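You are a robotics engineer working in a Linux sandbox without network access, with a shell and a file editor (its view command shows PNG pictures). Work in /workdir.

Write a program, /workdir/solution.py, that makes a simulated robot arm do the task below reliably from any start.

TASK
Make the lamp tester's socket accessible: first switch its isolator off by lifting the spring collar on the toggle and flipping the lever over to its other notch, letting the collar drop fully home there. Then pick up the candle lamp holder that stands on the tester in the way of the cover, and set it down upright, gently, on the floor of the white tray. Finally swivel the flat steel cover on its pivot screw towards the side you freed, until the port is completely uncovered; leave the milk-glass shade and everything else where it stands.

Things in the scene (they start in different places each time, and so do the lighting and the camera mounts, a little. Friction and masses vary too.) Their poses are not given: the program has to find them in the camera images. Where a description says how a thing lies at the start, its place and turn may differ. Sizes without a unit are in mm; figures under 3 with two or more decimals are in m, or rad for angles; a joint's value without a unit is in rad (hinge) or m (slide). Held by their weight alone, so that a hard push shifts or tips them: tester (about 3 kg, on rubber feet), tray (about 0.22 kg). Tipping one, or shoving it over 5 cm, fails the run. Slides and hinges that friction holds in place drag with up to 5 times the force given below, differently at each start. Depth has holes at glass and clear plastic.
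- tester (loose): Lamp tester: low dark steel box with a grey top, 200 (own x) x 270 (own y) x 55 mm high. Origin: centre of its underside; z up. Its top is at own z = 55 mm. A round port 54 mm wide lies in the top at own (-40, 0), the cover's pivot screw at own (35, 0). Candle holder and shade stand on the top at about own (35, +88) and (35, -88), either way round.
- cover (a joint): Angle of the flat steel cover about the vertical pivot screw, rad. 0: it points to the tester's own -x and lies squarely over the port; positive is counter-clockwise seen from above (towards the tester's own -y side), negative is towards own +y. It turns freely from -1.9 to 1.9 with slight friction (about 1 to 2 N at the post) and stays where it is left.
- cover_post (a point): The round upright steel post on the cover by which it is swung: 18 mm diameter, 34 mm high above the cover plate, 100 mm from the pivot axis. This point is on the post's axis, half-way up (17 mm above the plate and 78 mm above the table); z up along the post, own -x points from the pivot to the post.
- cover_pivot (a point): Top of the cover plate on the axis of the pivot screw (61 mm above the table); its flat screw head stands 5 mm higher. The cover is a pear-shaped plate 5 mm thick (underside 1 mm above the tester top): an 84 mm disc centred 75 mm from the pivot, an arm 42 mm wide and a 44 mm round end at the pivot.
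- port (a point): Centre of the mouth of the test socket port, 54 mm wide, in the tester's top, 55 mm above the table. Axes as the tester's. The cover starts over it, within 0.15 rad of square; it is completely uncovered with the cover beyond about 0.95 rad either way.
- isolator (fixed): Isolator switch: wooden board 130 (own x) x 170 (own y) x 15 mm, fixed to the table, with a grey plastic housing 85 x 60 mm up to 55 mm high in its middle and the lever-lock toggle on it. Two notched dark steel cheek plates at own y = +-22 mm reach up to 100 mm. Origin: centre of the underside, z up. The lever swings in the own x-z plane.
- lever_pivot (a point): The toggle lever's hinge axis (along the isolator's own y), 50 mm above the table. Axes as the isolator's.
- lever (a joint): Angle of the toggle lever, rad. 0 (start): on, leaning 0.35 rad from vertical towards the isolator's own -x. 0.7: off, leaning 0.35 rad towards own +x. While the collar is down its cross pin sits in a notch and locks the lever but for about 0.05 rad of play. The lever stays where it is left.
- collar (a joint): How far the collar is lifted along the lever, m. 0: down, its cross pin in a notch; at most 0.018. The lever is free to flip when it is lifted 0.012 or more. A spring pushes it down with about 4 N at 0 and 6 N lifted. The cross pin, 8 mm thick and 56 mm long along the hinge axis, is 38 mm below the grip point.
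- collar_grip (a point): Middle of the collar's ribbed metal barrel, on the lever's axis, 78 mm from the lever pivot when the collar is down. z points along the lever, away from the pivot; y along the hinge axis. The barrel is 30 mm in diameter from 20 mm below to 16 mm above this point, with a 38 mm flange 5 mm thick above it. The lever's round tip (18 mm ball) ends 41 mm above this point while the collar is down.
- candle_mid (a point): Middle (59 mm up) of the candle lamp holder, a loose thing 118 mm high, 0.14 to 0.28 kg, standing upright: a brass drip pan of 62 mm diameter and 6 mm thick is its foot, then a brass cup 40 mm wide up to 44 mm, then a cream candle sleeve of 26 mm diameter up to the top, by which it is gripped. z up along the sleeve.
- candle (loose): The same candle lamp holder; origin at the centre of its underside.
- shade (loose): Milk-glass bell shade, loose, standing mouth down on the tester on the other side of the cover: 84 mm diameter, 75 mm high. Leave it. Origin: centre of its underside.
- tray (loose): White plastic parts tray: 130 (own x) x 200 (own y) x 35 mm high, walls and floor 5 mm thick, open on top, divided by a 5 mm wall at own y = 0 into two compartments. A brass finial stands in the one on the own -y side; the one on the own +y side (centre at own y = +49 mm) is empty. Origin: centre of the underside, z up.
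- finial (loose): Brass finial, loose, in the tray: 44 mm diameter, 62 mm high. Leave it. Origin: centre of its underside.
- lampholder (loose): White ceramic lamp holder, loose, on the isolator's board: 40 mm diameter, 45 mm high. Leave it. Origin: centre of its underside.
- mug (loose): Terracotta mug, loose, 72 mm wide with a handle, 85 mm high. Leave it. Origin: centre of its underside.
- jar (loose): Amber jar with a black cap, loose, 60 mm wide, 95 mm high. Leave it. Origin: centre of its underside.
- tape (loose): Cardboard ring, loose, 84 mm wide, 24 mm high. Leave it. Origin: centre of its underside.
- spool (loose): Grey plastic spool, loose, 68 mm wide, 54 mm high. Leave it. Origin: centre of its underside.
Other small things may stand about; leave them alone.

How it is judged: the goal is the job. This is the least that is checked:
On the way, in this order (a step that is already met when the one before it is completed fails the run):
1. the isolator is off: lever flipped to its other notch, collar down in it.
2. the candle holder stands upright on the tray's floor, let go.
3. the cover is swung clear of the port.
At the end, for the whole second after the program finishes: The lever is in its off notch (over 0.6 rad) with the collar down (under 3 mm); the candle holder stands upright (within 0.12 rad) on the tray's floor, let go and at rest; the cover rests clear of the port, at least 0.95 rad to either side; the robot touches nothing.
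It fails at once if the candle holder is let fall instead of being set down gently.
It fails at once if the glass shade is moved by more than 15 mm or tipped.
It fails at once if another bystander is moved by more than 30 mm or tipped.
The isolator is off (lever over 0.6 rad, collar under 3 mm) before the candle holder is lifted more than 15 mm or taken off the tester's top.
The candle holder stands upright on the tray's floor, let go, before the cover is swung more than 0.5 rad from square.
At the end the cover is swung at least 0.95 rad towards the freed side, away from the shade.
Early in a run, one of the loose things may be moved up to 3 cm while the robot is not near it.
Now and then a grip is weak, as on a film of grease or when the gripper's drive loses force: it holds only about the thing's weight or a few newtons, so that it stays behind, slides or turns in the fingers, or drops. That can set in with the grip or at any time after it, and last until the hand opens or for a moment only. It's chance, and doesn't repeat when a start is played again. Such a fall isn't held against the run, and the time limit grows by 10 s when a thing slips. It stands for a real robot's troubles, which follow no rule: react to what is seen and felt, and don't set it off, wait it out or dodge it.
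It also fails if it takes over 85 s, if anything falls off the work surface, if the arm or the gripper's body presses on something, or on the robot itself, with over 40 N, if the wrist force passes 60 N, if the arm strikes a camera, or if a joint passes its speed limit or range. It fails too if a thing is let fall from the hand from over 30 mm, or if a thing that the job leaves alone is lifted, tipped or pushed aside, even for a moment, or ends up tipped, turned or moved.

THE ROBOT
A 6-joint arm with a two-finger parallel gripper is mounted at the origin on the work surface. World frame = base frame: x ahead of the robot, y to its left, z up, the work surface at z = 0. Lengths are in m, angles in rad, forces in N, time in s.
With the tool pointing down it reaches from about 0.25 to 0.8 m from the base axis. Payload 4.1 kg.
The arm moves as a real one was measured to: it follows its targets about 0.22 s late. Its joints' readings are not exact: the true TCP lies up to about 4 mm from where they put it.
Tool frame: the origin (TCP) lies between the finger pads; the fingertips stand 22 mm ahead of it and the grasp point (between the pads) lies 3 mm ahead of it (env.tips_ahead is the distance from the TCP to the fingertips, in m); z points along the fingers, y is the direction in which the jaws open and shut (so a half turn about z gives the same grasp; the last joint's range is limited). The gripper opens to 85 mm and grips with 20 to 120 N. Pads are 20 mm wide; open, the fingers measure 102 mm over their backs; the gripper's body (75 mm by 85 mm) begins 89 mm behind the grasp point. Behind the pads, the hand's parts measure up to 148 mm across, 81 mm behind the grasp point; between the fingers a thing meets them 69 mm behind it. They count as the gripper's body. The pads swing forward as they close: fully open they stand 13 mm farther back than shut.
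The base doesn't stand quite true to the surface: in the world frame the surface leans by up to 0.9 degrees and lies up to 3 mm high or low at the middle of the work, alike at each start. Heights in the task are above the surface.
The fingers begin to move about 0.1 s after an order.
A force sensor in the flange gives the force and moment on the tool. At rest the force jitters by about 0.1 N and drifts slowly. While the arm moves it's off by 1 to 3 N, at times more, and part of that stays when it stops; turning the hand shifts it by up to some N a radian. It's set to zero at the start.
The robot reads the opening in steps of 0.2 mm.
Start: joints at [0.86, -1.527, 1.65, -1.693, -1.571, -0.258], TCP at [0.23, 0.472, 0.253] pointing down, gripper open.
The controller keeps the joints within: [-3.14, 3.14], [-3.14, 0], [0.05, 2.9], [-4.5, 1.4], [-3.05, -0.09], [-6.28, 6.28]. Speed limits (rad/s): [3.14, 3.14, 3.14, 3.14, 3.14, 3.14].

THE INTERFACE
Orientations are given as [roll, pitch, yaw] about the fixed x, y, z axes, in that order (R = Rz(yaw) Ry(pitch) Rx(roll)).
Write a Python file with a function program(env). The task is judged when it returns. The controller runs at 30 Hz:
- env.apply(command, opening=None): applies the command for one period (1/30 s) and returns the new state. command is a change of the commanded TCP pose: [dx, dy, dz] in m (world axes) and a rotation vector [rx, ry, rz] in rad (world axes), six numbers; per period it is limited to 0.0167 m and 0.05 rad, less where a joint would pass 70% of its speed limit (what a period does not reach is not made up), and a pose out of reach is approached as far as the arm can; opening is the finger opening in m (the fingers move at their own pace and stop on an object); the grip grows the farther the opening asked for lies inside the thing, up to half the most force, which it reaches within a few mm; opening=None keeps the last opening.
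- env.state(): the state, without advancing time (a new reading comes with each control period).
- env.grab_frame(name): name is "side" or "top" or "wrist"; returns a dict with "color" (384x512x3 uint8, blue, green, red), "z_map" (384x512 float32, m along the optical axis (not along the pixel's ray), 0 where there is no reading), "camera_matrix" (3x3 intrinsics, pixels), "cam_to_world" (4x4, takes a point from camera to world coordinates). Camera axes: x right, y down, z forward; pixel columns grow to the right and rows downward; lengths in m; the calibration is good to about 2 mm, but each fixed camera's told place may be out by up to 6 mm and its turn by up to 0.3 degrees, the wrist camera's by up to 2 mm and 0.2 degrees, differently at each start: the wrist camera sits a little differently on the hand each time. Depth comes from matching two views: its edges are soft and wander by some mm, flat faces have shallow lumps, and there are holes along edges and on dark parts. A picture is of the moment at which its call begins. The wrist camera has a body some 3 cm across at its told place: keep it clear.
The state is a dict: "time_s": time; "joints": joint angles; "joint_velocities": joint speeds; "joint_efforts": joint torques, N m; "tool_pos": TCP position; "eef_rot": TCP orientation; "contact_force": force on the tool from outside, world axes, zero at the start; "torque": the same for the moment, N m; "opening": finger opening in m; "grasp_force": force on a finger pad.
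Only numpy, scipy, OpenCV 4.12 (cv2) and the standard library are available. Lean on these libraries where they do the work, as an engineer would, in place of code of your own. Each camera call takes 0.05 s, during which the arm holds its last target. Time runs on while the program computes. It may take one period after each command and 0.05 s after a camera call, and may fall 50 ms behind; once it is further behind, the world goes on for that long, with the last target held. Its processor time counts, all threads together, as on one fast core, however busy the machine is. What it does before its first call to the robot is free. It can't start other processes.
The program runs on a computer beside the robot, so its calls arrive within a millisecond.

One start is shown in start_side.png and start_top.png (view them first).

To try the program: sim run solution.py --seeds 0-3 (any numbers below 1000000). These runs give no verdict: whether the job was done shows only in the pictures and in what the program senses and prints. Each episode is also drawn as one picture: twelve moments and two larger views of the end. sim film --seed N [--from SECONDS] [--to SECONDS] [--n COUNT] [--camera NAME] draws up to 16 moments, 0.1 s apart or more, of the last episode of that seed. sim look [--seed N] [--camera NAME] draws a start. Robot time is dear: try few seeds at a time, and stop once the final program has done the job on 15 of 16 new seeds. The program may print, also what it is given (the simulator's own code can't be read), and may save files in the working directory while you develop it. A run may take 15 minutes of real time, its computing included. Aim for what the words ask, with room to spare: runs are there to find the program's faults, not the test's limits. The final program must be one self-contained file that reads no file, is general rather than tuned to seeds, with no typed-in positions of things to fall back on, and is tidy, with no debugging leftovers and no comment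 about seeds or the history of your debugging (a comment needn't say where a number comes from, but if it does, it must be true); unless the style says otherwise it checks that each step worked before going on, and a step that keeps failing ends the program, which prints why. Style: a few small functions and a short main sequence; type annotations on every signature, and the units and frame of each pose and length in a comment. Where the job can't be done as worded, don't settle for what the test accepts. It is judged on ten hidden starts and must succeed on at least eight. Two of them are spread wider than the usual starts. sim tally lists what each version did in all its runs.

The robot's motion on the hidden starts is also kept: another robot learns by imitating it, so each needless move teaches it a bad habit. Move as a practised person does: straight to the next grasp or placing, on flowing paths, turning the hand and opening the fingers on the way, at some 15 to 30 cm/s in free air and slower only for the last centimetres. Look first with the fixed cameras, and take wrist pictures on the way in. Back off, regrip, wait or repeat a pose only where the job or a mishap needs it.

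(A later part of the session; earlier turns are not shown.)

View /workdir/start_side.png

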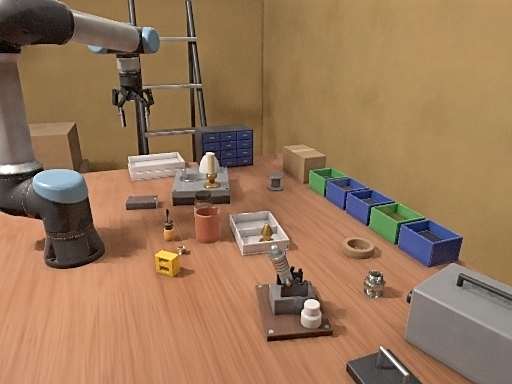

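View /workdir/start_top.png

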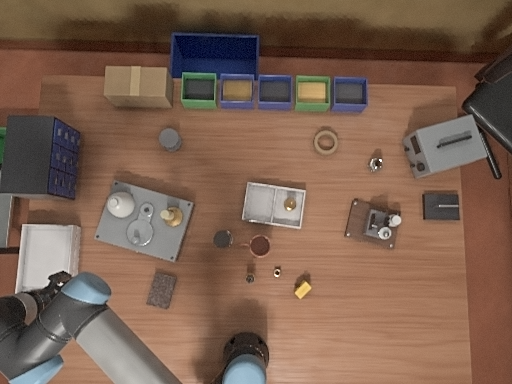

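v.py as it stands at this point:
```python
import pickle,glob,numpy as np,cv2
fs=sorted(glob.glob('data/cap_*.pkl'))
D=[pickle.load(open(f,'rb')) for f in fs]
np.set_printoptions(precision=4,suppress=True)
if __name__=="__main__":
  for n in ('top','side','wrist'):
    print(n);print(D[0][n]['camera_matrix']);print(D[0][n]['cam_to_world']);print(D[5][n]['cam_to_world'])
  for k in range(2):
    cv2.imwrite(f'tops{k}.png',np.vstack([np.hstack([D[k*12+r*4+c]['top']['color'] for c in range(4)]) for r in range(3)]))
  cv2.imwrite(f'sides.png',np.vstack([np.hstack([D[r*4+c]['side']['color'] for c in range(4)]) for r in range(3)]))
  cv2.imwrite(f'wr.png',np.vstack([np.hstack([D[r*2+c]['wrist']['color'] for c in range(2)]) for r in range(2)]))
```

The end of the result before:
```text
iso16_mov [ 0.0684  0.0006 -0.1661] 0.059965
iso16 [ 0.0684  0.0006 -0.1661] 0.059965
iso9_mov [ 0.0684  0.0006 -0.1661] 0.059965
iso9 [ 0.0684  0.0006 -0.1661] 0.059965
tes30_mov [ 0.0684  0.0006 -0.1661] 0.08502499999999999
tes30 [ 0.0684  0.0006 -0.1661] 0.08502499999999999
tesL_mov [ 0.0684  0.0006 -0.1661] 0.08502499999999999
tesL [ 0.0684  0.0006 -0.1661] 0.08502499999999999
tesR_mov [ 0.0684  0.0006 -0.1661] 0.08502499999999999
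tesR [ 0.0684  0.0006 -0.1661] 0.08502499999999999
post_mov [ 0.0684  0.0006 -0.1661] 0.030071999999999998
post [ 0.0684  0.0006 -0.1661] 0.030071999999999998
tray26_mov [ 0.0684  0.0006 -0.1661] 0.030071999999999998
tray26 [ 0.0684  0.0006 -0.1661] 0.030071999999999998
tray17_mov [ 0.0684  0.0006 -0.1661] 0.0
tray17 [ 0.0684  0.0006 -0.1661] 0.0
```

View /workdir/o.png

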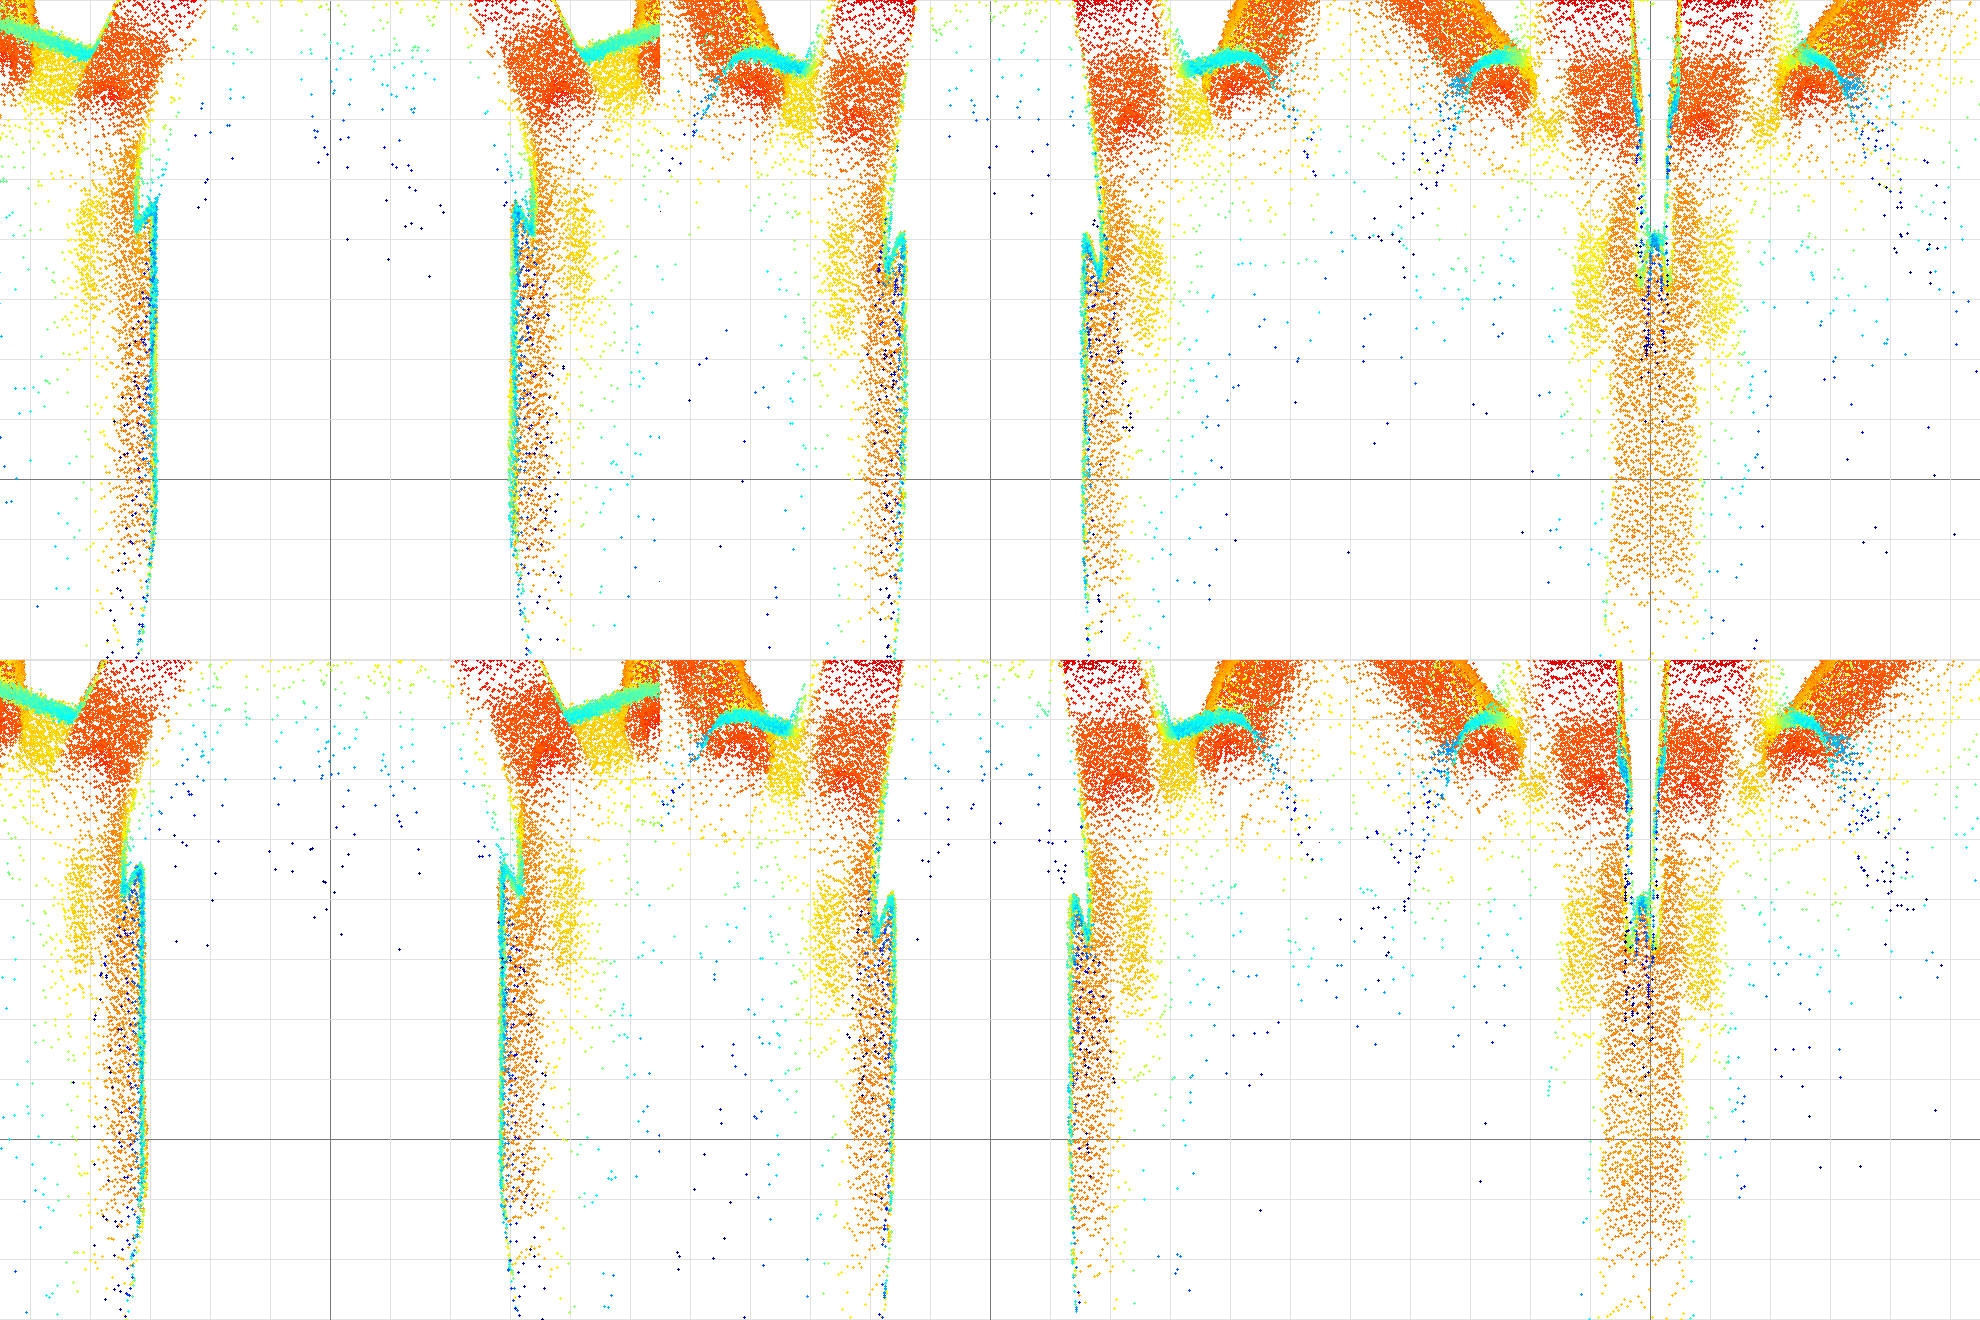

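```bash
cd /workdir; cat > part1.py <<'E'
"""Switch the isolator off, move the candle holder to the tray and swing the tester's cover open.

Lengths are in m, angles in rad, forces in N and times in s. Unless a comment says otherwise,
positions are in the surface frame: the base frame, levelled so that the work surface is z = 0.
A "pose" is an array [x, y, z, yaw, *joints] of a thing's own frame in the surface frame.
"""
from collections.abc import Callable, Iterable
from dataclasses import dataclass
from typing import Any

import cv2
import numpy as np
from numpy.typing import ArrayLike
from scipy import fft, ndimage, optimize
from scipy.spatial.transform import Rotation

Array = np.ndarray
Shape = Callable[..., Array]  # (n x 3 points in a thing's own frame, *joints) -> signed distances

DT = 1 / 30
UP = np.array([0.0, 0.0, 1.0])

# The things, each in its own frame.
LEVER_PIVOT = np.array([0.0, 0.0, 0.050])
LEVER_LEAN = 0.35  # the lever's lean from the vertical in either notch
LEVER_OFF = 0.70
FLANGE = 0.0965  # from the lever's pivot to the middle of the lowered collar's flange
COVER_PIVOT = np.array([0.035, 0.0, 0.0])
TESTER_TOP = 0.055
POST_RADIUS = 0.100  # from the cover's pivot to its post
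CANDLE_HEIGHT = 0.118
CANDLE_SEAT = np.array([0.035, 0.088, TESTER_TOP])  # on the tester, mirrored in y or not
TRAY_SPOT = np.array([0.0, 0.049, 0.005])  # middle of the empty compartment's floor

CELL = 0.007  # cell of a height map
WORKSPACE = np.array([[0.05, -0.72], [0.90, 0.72]])  # lowest and highest x, y that are searched


class StepFailed(Exception):
    """A step did not work; the message says why."""


# ---------------------------------------------------------------- shapes

def box(p: Array, half_x: float, half_y: float, top: float) -> Array:
    """Signed distance to a block that rises to z = top, centred on the z axis."""
    x, y, z = abs(p[:, 0]) - half_x, abs(p[:, 1]) - half_y, p[:, 2] - top
    outside = np.sqrt(np.maximum(x, 0) ** 2 + np.maximum(y, 0) ** 2 + np.maximum(z, 0) ** 2)
    return outside + np.minimum(np.maximum(np.maximum(x, y), z), 0)


def cylinder(p: Array, radius: float, bottom: float, top: float) -> Array:
    """Signed distance to a cylinder about the z axis."""
    r = np.sqrt(p[:, 0] ** 2 + p[:, 1] ** 2) - radius
    z = np.maximum(bottom - p[:, 2], p[:, 2] - top)
    return np.sqrt(np.maximum(r, 0) ** 2 + np.maximum(z, 0) ** 2) + np.minimum(np.maximum(r, z), 0)


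def turn(axis: str, angle: float) -> Array:
    """Rotation matrix about one of the axes x, y, z."""
    return Rotation.from_euler(axis, angle).as_matrix()


def isolator_shape(p: Array, lever: float = 0.0, collar: float = 0.0) -> Array:
    """Board, housing, cheeks, barrel, flange and ball."""
    q = (p - LEVER_PIVOT) @ turn("y", lever - LEVER_LEAN)  # z along the lever
    return np.minimum.reduce([
        box(p, 0.065, 0.085, 0.015), box(p, 0.0425, 0.030, 0.055),
        box(abs(p) - [0, 0.022, 0], 0.028, 0.0025, 0.088),
        cylinder(q, 0.015, 0.058 + collar, 0.094 + collar),
        cylinder(q, 0.019, 0.094 + collar, 0.099 + collar),
        np.linalg.norm(q - [0, 0, 0.110], axis=1) - 0.009])


def tester_shape(p: Array, cover: float = 0.0) -> Array:
    """Box, the cover's round end, arm and disc, and the post."""
    q = (p - COVER_PIVOT) @ turn("z", cover)  # -x towards the post
    return np.minimum.reduce([
        box(p, 0.100, 0.135, TESTER_TOP), cylinder(q, 0.022, 0.05, 0.061),
        box(q + [0.03, 0, 0], 0.03, 0.021, 0.061), cylinder(q + [0.075, 0, 0], 0.042, 0.05, 0.061),
        cylinder(q + [POST_RADIUS, 0, 0], 0.009, 0.05, 0.095)])


def laden_tester_shape(p: Array) -> Array:
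    """The tester with a lump on either seat, for the shade and the candle holder."""
    seats = np.c_[p[:, 0], abs(p[:, 1]), p[:, 2]] - CANDLE_SEAT
    return np.minimum(tester_shape(p), cylinder(seats, 0.028, -0.01, 0.050))


def tray_shape(p: Array) -> Array:
    """A block less its two compartments."""
    hollow = box(np.c_[p[:, 0], abs(p[:, 1]) - 0.04875, -p[:, 2]], 0.060, 0.04625, -TRAY_SPOT[2])
    return np.maximum(box(p, 0.065, 0.100, 0.035), -hollow)


def laden_tray_shape(p: Array) -> Array:
    """The tray with a lump for the finial."""
    return np.minimum(tray_shape(p), cylinder(p + TRAY_SPOT, 0.017, 0.0, 0.050))


def candle_shape(p: Array, tilt_x: float = 0.0, tilt_y: float = 0.0) -> Array:
    """Pan, cup and sleeve, tipped about the foot by the rotation vector [tilt_x, tilt_y, 0]."""
    q = p @ Rotation.from_rotvec([tilt_x, tilt_y, 0]).as_matrix()
    return np.minimum.reduce([cylinder(q, 0.031, 0.0, 0.006), cylinder(q, 0.020, 0.0, 0.044),
                              cylinder(q, 0.013, 0.0, CANDLE_HEIGHT)])


# ---------------------------------------------------------------- seeing

def place(pose: Array, point: ArrayLike) -> Array:
    """A point of a thing's own frame, in the surface frame."""
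    return pose[:3] + turn("z", pose[3]) @ point


def distances(points: Array, shape: Shape, pose: Array) -> Array:
    """Signed distances from points to a shape at a pose."""
    return shape((points - pose[:3]) @ turn("z", pose[3]), *pose[4:])


def unproject(frame: dict[str, Array]) -> Array:
    """Every second pixel of a depth picture as a point in the base frame."""
    rows, cols = np.indices(frame["z_map"].shape)
    valid = (frame["z_map"] > 0) & ((rows + cols) % 2 == 0)
    pixels = np.c_[cols[valid], rows[valid], np.ones(valid.sum())] * frame["z_map"][valid, None]
    camera = frame["cam_to_world"]
    return pixels @ (camera[:3, :3] @ np.linalg.inv(frame["camera_matrix"])).T + camera[:3, 3]


def within(points: Array, area: Array) -> Array:
    """The points over an area, given as its lowest and highest x, y."""
    x, y = points[:, 0], points[:, 1]
    return points[(x > area[0, 0]) & (x < area[1, 0]) & (y > area[0, 1]) & (y < area[1, 1])]


def surface_frame(points: Array) -> tuple[Array, Array]:
    """Axes and origin of the surface frame in the base frame, from base-frame points."""
    points = within(points[::7], WORKSPACE)
    terms, plane = np.c_[points[:, :2], np.ones(len(points))], np.zeros(3)
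    for band in (0.02, 0.01, 0.006, 0.006):
        near = abs(points[:, 2] - terms @ plane) < band
        plane = np.linalg.lstsq(terms[near], points[near, 2], rcond=None)[0]
    return Rotation.from_rotvec([plane[1], -plane[0], 0]).as_matrix(), plane[2] * UP


def height_map(points: Array, area: Array) -> tuple[Array, Array]:
    """Mean height in each cell [x, y] of an area, and whether the cell was seen."""
    points = within(points, area)
    size = ((area[1] - area[0]) / CELL).astype(int) + 1
    cells = np.ravel_multi_index(((points[:, :2] - area[0]) / CELL).astype(int).T, size)
    count = np.bincount(cells, minlength=size.prod())
    total = np.bincount(cells, np.maximum(points[:, 2], 0), size.prod())
    return (total / np.maximum(count, 1)).reshape(size), count.reshape(size) > 0


class Template:
    """A shape's heights from above, with a margin of bare surface, at every yaw."""

    YAWS = np.radians(np.arange(-180, 180, 7.5))
    CEILING = 0.12  # heights are cut off here

    def __init__(self, name: str, shape: Shape, half_size: tuple[float, float], worst: float) -> None:
        self.name, self.worst = name, worst  # worst: the largest mismatch that counts as found
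        self.radius = int((np.hypot(*half_size) + 0.02) / CELL)  # in cells
        fine = np.arange(-4 * self.radius - 1.5, 4 * self.radius + 2) * CELL / 4
        x, y = np.meshgrid(fine, fine, indexing="ij")
        heights = np.zeros(x.shape)
        for z in np.arange(0.002, self.CEILING, 0.004):
            inside = shape(np.c_[x.ravel(), y.ravel(), np.full(x.size, z)]) < 0
            heights[inside.reshape(x.shape)] = z + 0.002
        layers = np.dstack([ndimage.gaussian_filter(heights, 2.0),
                            (abs(x) < half_size[0] + 0.014) & (abs(y) < half_size[1] + 0.014)])
        kernels = []
        for yaw in self.YAWS:
            turned = ndimage.rotate(layers, np.degrees(yaw), reshape=False, order=1)
            h, mask = cv2.resize(turned, None, fx=0.25, fy=0.25, interpolation=cv2.INTER_AREA).transpose(2, 0, 1)
            kernels.append(np.array([mask, mask * h, mask * h * h]) / (mask * h * h).sum())
        self.kernels = np.array(kernels, np.float32)  # [yaw, power of the height, x, y]

    def find(self, points: Array, area: Array, yaw: float | None = None) -> Array:
        """Pose of the best match in an area, at any yaw or near a given one."""
        heights, seen = height_map(points, area)
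        heights = np.minimum(heights, self.CEILING)
        unseen_cost = 0.3  # what a hidden cell costs, as a share of a missing one
        layers = np.float32([heights ** 2, -2 * heights, np.where(seen, 1, unseen_cost)])
        size = [fft.next_fast_len(n, real=True) for n in heights.shape]
        turns = np.flatnonzero(np.cos(self.YAWS - yaw) > 0.9) if yaw is not None else slice(None)
        spectra = fft.rfft2(self.kernels[turns], size).conj() * fft.rfft2(layers, size)
        rows, cols = np.array(heights.shape) - 2 * self.radius
        mismatch = fft.irfft2(spectra.sum(axis=1), size)[:, :rows, :cols]
        k, i, j = np.unravel_index(mismatch.argmin(), mismatch.shape)
        self.dbg = mismatch
        if mismatch[k, i, j] > self.worst:
            raise StepFailed(f"the {self.name} is not to be seen")
        x, y = area[0] + (np.array([i, j]) + self.radius + 0.5) * CELL
        return np.array([x, y, 0.0, self.YAWS[turns][k]])


def support(points: Array, shape: Shape, pose: Array) -> int:
    """How many points lie on a shape's skin."""
    return int((abs(distances(points, shape, pose)) < 0.003).sum())


def thin(points: Array, count: int) -> Array:
    """About `count` of the points, evenly picked."""
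    return points[np.linspace(0, len(points) - 1, min(count, len(points))).astype(int)]


def fit(points: Array, shape: Shape, guess: Array, free: Iterable[int], floor: float = 0.0) -> Array:
    """Refine the `free` entries of a pose so that the shape fits the points above z = floor."""
    free, pose = list(free), np.array(guess, float)
    points = thin(points[points[:, 2] > floor + 0.004], 12000)

    def residuals(values: Array, near: Array) -> Array:
        pose[free] = values
        return np.r_[distances(near, shape, pose), 1e-3 * (values - guess[free])]

    for band, scale, count in ((0.014, 0.004, 1000), (0.005, 0.0012, 2500)):
        near = thin(points[abs(distances(points, shape, pose)) < band], count)
        pose[free] = optimize.least_squares(residuals, pose[free], args=(near,), loss="soft_l1", f_scale=scale,
                                            x_scale="jac", ftol=1e-3, max_nfev=8).x
    return pose


ISOLATOR = Template("isolator", isolator_shape, (0.065, 0.085), 9)
TESTER = Template("tester", laden_tester_shape, (0.100, 0.135), 9)
TRAY = Template("tray", laden_tray_shape, (0.065, 0.100), 9)
E
cat > t1.py <<'E'
import os;os.environ['OPENBLAS_NUM_THREADS']='1'
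import time;t=time.time()
from part1 import *
print(time.time()-t)
from v import D
for d in D:
    t=time.process_time();P=unproject(d['top']);R,o=surface_frame(P);P=(P-o)@R;s=''
    for T in (TESTER,ISOLATOR,TRAY):
        p=T.find(P,WORKSPACE);B=T.dbg;k,i,j=np.unravel_index(B.argmin(),B.shape)
        oy=min(B[(k+q)%48,max(i-5,0):i+6,max(j-5,0):j+6].min() for q in range(6,43));M=B.min(0);M[max(i-10,0):i+11,max(j-10,0):j+11]=9
        s+=f"{np.round(p[[0,1,3]],2)} {B.min():.2f} {oy:.2f} {M.min():.2f} | "
    print(s,round(time.process_time()-t,2))
E
python3 t1.py
```

```text
4.836647272109985
[ 0.4  -0.36 -0.79] 0.05 0.15 0.36 | [ 0.53 -0.    0.  ] 0.13 0.28 0.31 | [ 0.51  0.4  -0.39] 0.43 0.70 0.59 |  0.61
[ 0.61 -0.04 -0.13] 0.05 0.14 0.37 | [ 0.45 -0.42 -0.13] 0.20 0.26 0.35 | [0.52 0.26 0.  ] 0.47 0.61 0.56 |  0.36
[0.58 0.31 0.  ] 0.07 0.15 0.34 | [ 0.71 -0.08 -0.65] 0.16 0.25 0.36 | [ 0.52 -0.27 -0.26] 0.49 0.69 0.54 |  0.37
[0.49 0.31 0.  ] 0.06 0.15 0.34 | [ 0.7  -0.1  -0.65] 0.16 0.23 0.32 | [ 0.5  -0.35  0.  ] 0.46 0.68 0.58 |  0.31
[ 0.49 -0.38  0.  ] 0.06 0.16 0.32 | [ 0.56  0.4  -0.52] 0.19 0.29 0.30 | [ 0.59 -0.04 -1.83] 0.52 0.57 0.57 |  0.33
[ 0.63 -0.08 -0.26] 0.06 0.15 0.36 | [ 0.42 -0.43 -0.79] 0.16 0.23 0.37 | [0.54 0.39 0.  ] 0.40 0.64 0.56 |  0.32
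[ 0.5  -0.38 -0.13] 0.06 0.16 0.36 | [ 0.59  0.36 -0.13] 0.18 0.29 0.32 | [ 0.66 -0.07  0.26] 0.39 0.62 0.57 |  0.33
[0.54 0.3  0.13] 0.06 0.15 0.36 | [ 0.45 -0.37 -0.26] 0.20 0.26 0.37 | [ 0.55 -0.07 -0.26] 0.28 0.58 0.45 |  0.33
[ 0.48 -0.43 -0.13] 0.06 0.15 0.33 | [0.59 0.13 0.65] 0.15 0.24 0.34 | [ 0.2  -0.    1.44] 0.56 0.58 0.61 |  0.35
[ 0.42 -0.29 -0.13] 0.06 0.15 0.35 | [0.64 0.05 0.65] 0.14 0.22 0.28 | [ 0.42  0.26 -0.13] 0.51 0.59 0.54 |  0.31
[ 0.57 -0.24  0.13] 0.05 0.15 0.35 | [0.52 0.06 0.92] 0.14 0.23 0.33 | [ 0.52  0.39 -0.13] 0.45 0.63 0.55 |  0.35
[ 0.43  0.29 -0.65] 0.14 0.20 0.34 | [ 0.44 -0.45 -0.39] 0.19 0.28 0.35 | [ 0.59 -0.07  0.  ] 0.17 0.59 0.38 |  0.34
[ 0.52 -0.25  0.  ] 0.06 0.17 0.36 | [0.59 0.06 0.  ] 0.14 0.25 0.33 | [0.61 0.31 0.13] 0.45 0.63 0.57 |  0.33
[ 0.54 -0.28 -0.39] 0.05 0.15 0.36 | [ 0.59 -0.   -0.26] 0.15 0.29 0.32 | [0.54 0.35 0.26] 0.47 0.66 0.52 |  0.32
[0.54 0.1  0.13] 0.05 0.14 0.35 | [ 0.49 -0.36 -0.13] 0.17 0.27 0.38 | [ 0.57  0.41 -0.39] 0.37 0.65 0.57 |  0.31
[ 0.5   0.28 -0.65] 0.05 0.15 0.35 | [ 0.47 -0.42 -0.26] 0.19 0.29 0.34 | [ 0.52 -0.02  0.26] 0.31 0.54 0.42 |  0.29
[ 0.54 -0.29 -0.13] 0.05 0.14 0.35 | [ 0.65 -0.02  0.65] 0.16 0.28 0.36 | [0.46 0.38 0.13] 0.38 0.73 0.53 |  0.3
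[0.48 0.35 0.  ] 0.06 0.15 0.35 | [ 0.39 -0.42 -0.39] 0.21 0.26 0.34 | [ 0.54 -0.11  0.13] 0.31 0.65 0.45 |  0.3
[ 0.46  0.31 -0.52] 0.05 0.14 0.33 | [ 0.61 -0.25  0.65] 0.16 0.22 0.35 | [0.7  0.03 0.26] 0.55 0.62 0.59 |  0.29
[ 0.62  0.02 -0.52] 0.05 0.15 0.35 | [ 0.39 -0.43 -0.13] 0.16 0.23 0.32 | [0.4 0.4 0. ] 0.31 0.79 0.52 |  0.32
[0.42 0.3  0.  ] 0.09 0.14 0.39 | [ 0.46 -0.43  0.39] 0.17 0.20 0.30 | [ 0.63 -0.06 -0.26] 0.39 0.64 0.52 |  0.39
[ 0.43 -0.3  -0.52] 0.06 0.15 0.35 | [ 0.54  0.4  -0.79] 0.21 0.28 0.38 | [ 0.54 -0.02  0.13] 0.45 0.61 0.54 |  0.31
[ 0.47 -0.26  0.65] 0.06 0.15 0.37 | [0.47 0.35 0.52] 0.19 0.29 0.33 | [ 0.61  0.01 -0.39] 0.48 0.64 0.59 |  0.31
[ 0.54  0.31 -0.52] 0.05 0.16 0.35 | [ 0.68  0.02 -0.65] 0.17 0.29 0.37 | [ 0.49 -0.24 -0.13] 0.42 0.59 0.49 |  0.29
```

```bash
cd /workdir; python3 - <<'E'
s=open('part1.py').read()
import re
def cut(a,b,new=''):
    global s
    i=s.index(a);j=s.index(b,i) if b else len(s);s=s[:i]+new+s[j:]
cut('def laden_tester_shape','def tray_shape')
cut('def laden_tray_shape','def candle_shape')
cut('def unproject','def within','''def unproject(frame: dict[str, Array]) -> tuple[Array, Array]:
    """Every second pixel of a picture as a point in the base frame, and its whiteness (0 to 1)."""
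    rows, cols = np.indices(frame["z_map"].shape)
    valid = (frame["z_map"] > 0) & ((rows + cols) % 2 == 0)
    pixels = np.c_[cols[valid], rows[valid], np.ones(valid.sum())] * frame["z_map"][valid, None]
    camera = frame["cam_to_world"]
    points = pixels @ (camera[:3, :3] @ np.linalg.inv(frame["camera_matrix"])).T + camera[:3, 3]
    _, saturation, value = cv2.cvtColor(frame["color"], cv2.COLOR_BGR2HSV)[valid].T
    return points, np.interp(saturation, [45, 80], [1, 0]) * np.interp(value, [70, 110], [0, 1])


''')
cut('def height_map','def support','''def rasterize(samples: Array, area: Array) -> tuple[Array, Array]:
    """Mean value of samples [x, y, value] in each cell of an area, and whether the cell was seen."""
    samples = within(samples, area)
    size = ((area[1] - area[0]) / CELL).astype(int) + 1
    cells = np.ravel_multi_index(((samples[:, :2] - area[0]) / CELL).astype(int).T, size)
    count = np.bincount(cells, minlength=size.prod()).reshape(size)
    return np.bincount(cells, samples[:, 2], size.prod()).reshape(size) / np.maximum(count, 1), count > 0


class Template:
    """What a thing shows from above, with a margin of bare surface, at every yaw."""

    YAWS = np.radians(np.arange(-180, 180, 7.5))

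    def __init__(self, name: str, half_size: tuple[float, float], cue: Callable[[Array, Array], Array],
                 patches: list[tuple[float, ...]]) -> None:
        """cue(height, whiteness) is what is compared; patches are (x, y, half x, half y, cue) in the own frame."""
        self.name, self.cue = name, cue
        self.radius = int((np.hypot(*half_size) + 0.02) / CELL)  # in cells
        fine = np.arange(-4 * self.radius - 1.5, 4 * self.radius + 2) * CELL / 4
        x, y = np.meshgrid(fine, fine, indexing="ij")
        plan = 1.0 * (abs(x) < half_size[0]) * (abs(y) < half_size[1])
        for mid_x, mid_y, half_x, half_y, value in patches:
            plan[(abs(x - mid_x) < half_x) & (abs(y - mid_y) < half_y)] = value
        layers = np.dstack([ndimage.gaussian_filter(plan, 1.5),
                            (abs(x) < half_size[0] + 0.016) & (abs(y) < half_size[1] + 0.016)])
        kernels = []
        for yaw in self.YAWS:
            turned = ndimage.rotate(layers, np.degrees(yaw), reshape=False, order=1)
            value, mask = cv2.split(cv2.resize(turned, None, fx=0.25, fy=0.25, interpolation=cv2.INTER_AREA))
            kernels.append(np.array([mask, mask * value, mask * value ** 2]) / (mask * value ** 2).sum())
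        self.kernels = np.array(kernels, np.float32)  # [yaw, power of the value, x, y]

    def find(self, points: Array, white: Array, area: Array, yaw: float | None = None) -> Array:
        """Pose of the least squared mismatch in an area, at any yaw or near a given one."""
        value, seen = rasterize(np.c_[points[:, :2], self.cue(points[:, 2], white)], area)
        layers = np.float32([value ** 2, -2 * value, np.where(seen, 1, 0.2)])  # hidden cells count less
        size = [fft.next_fast_len(n, real=True) for n in value.shape]
        turns = slice(None) if yaw is None else np.cos(self.YAWS - yaw) > 0.9
        spectra = fft.rfft2(self.kernels[turns], size).conj() * fft.rfft2(layers, size)
        rows, cols = np.array(value.shape) - 2 * self.radius
        mismatch = fft.irfft2(spectra.sum(axis=1), size)[:, :rows, :cols]
        k, i, j = np.unravel_index(mismatch.argmin(), mismatch.shape)
        self.dbg = mismatch
        if mismatch[k, i, j] > 0.45:
            raise StepFailed(f"the {self.name} is not to be seen")
        x, y = area[0] + (np.array([i, j]) + self.radius + 0.5) * CELL
        return np.array([x, y, 0.0, self.YAWS[turns][k]])


''')
cut('ISOLATOR = ',None,'''ISOLATOR = Template("isolator", (0.065, 0.085),
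                    lambda height, white: np.interp(height, [0.004, 0.013, 0.055, 0.12], [0, 1, 1.6, 3]),
                    [(0, 0, 0.0425, 0.030, 1.7), (-0.028, 0, 0.019, 0.017, 3)])  # housing, collar
TESTER = Template("tester", (0.100, 0.135),
                  lambda height, white: np.clip(height / TESTER_TOP, 0, 2),
                  [(0.035, y, 0.025, 0.025, 1.9) for y in (-0.088, 0.088)])  # shade, candle holder
TRAY = Template("tray", (0.065, 0.100),
                lambda height, white: white * (height < 0.042),
                [(0, -0.049, 0.020, 0.020, 0)])  # finial
''')
open('part1.py','w').write(s)
t=open('t1.py').read().replace("P=unproject","P,wh=unproject").replace("find(P,","find(P,wh,")
open('t1.py','w').write(t)
E
python3 t1.py
```

```text
2.416846513748169
[ 0.4  -0.36 -0.79] 0.05 0.15 0.37 | [ 0.53 -0.    0.  ] 0.04 0.15 0.29 | [ 0.5   0.4  -0.39] 0.07 0.16 0.23 |  0.51
[ 0.61 -0.04 -0.13] 0.06 0.14 0.37 | [ 0.45 -0.42 -0.13] 0.08 0.16 0.26 | [0.52 0.26 0.  ] 0.08 0.16 0.22 |  0.36
[0.58 0.31 0.  ] 0.08 0.15 0.35 | [ 0.71 -0.09 -0.65] 0.07 0.16 0.24 | [ 0.52 -0.28 -0.26] 0.10 0.15 0.22 |  0.36
[0.49 0.31 0.  ] 0.06 0.15 0.34 | [ 0.7  -0.1  -0.65] 0.07 0.14 0.25 | [ 0.5  -0.35  0.  ] 0.07 0.16 0.23 |  0.4
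[ 0.49 -0.38  0.  ] 0.06 0.16 0.33 | [ 0.56  0.4  -0.52] 0.08 0.17 0.26 | [ 0.54  0.03 -0.26] 0.12 0.17 0.22 |  0.32
[ 0.63 -0.08 -0.26] 0.06 0.15 0.36 | [ 0.42 -0.43 -0.79] 0.09 0.13 0.30 | [0.54 0.39 0.  ] 0.10 0.17 0.24 |  0.35
[ 0.5  -0.38 -0.13] 0.06 0.16 0.36 | [ 0.59  0.37 -0.13] 0.09 0.14 0.31 | [ 0.66 -0.07  0.26] 0.10 0.16 0.32 |  0.38
[0.54 0.3  0.13] 0.06 0.14 0.35 | [ 0.45 -0.37 -0.26] 0.08 0.16 0.24 | [ 0.55 -0.07 -0.26] 0.09 0.17 0.26 |  0.41
[ 0.48 -0.43 -0.13] 0.06 0.15 0.34 | [0.59 0.13 0.65] 0.06 0.15 0.24 | [ 0.53  0.38 -0.13] 0.13 0.18 0.23 |  0.37
[ 0.42 -0.29 -0.13] 0.06 0.15 0.36 | [0.65 0.05 0.65] 0.07 0.15 0.28 | [ 0.41  0.26 -0.39] 0.12 0.16 0.21 |  0.33
[ 0.57 -0.24  0.13] 0.05 0.15 0.36 | [0.52 0.06 0.92] 0.06 0.15 0.23 | [ 0.52  0.39 -0.13] 0.08 0.15 0.26 |  0.36
[ 0.43  0.3  -0.65] 0.12 0.20 0.37 | [ 0.45 -0.45 -0.39] 0.08 0.15 0.31 | [ 0.59 -0.07  0.  ] 0.03 0.12 0.26 |  0.34
[ 0.52 -0.25  0.  ] 0.07 0.16 0.36 | [ 0.59  0.05 -0.13] 0.07 0.15 0.22 | [0.6  0.31 0.  ] 0.09 0.16 0.24 |  0.37
[ 0.54 -0.28 -0.39] 0.05 0.15 0.36 | [ 0.59 -0.   -0.26] 0.04 0.16 0.26 | [0.54 0.35 0.26] 0.09 0.16 0.25 |  0.31
[0.54 0.1  0.13] 0.05 0.14 0.34 | [ 0.49 -0.36 -0.13] 0.08 0.15 0.27 | [ 0.57  0.41 -0.39] 0.09 0.17 0.29 |  0.31
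[ 0.5   0.28 -0.65] 0.06 0.15 0.36 | [ 0.47 -0.42 -0.13] 0.10 0.15 0.28 | [ 0.52 -0.02  0.26] 0.07 0.15 0.23 |  0.32
[ 0.54 -0.29 -0.13] 0.05 0.15 0.35 | [ 0.65 -0.02  0.65] 0.06 0.15 0.27 | [0.46 0.38 0.13] 0.08 0.16 0.24 |  0.32
[0.48 0.35 0.  ] 0.06 0.15 0.36 | [ 0.4  -0.42 -0.39] 0.09 0.16 0.29 | [ 0.54 -0.12  0.13] 0.08 0.17 0.31 |  0.32
[ 0.46  0.31 -0.52] 0.05 0.14 0.34 | [ 0.61 -0.24  0.65] 0.08 0.15 0.29 | [0.7  0.04 0.13] 0.12 0.19 0.23 |  0.33
[ 0.62  0.02 -0.52] 0.05 0.15 0.36 | [ 0.4  -0.43 -0.13] 0.07 0.15 0.29 | [0.4 0.4 0. ] 0.09 0.18 0.26 |  0.35
[0.42 0.3  0.  ] 0.09 0.14 0.40 | [ 0.46 -0.43  0.39] 0.08 0.17 0.28 | [ 0.63 -0.06 -0.26] 0.11 0.18 0.27 |  0.34
[ 0.43 -0.3  -0.52] 0.06 0.15 0.36 | [ 0.54  0.39 -0.79] 0.08 0.18 0.25 | [ 0.54 -0.02  0.13] 0.07 0.14 0.26 |  0.33
[ 0.47 -0.26  0.65] 0.07 0.15 0.38 | [0.47 0.35 0.52] 0.07 0.14 0.26 | [ 0.61  0.01 -0.39] 0.10 0.17 0.24 |  0.33
[ 0.54  0.31 -0.52] 0.06 0.16 0.35 | [ 0.69  0.02 -0.65] 0.07 0.15 0.32 | [ 0.49 -0.24 -0.13] 0.08 0.15 0.25 |  0.35
```

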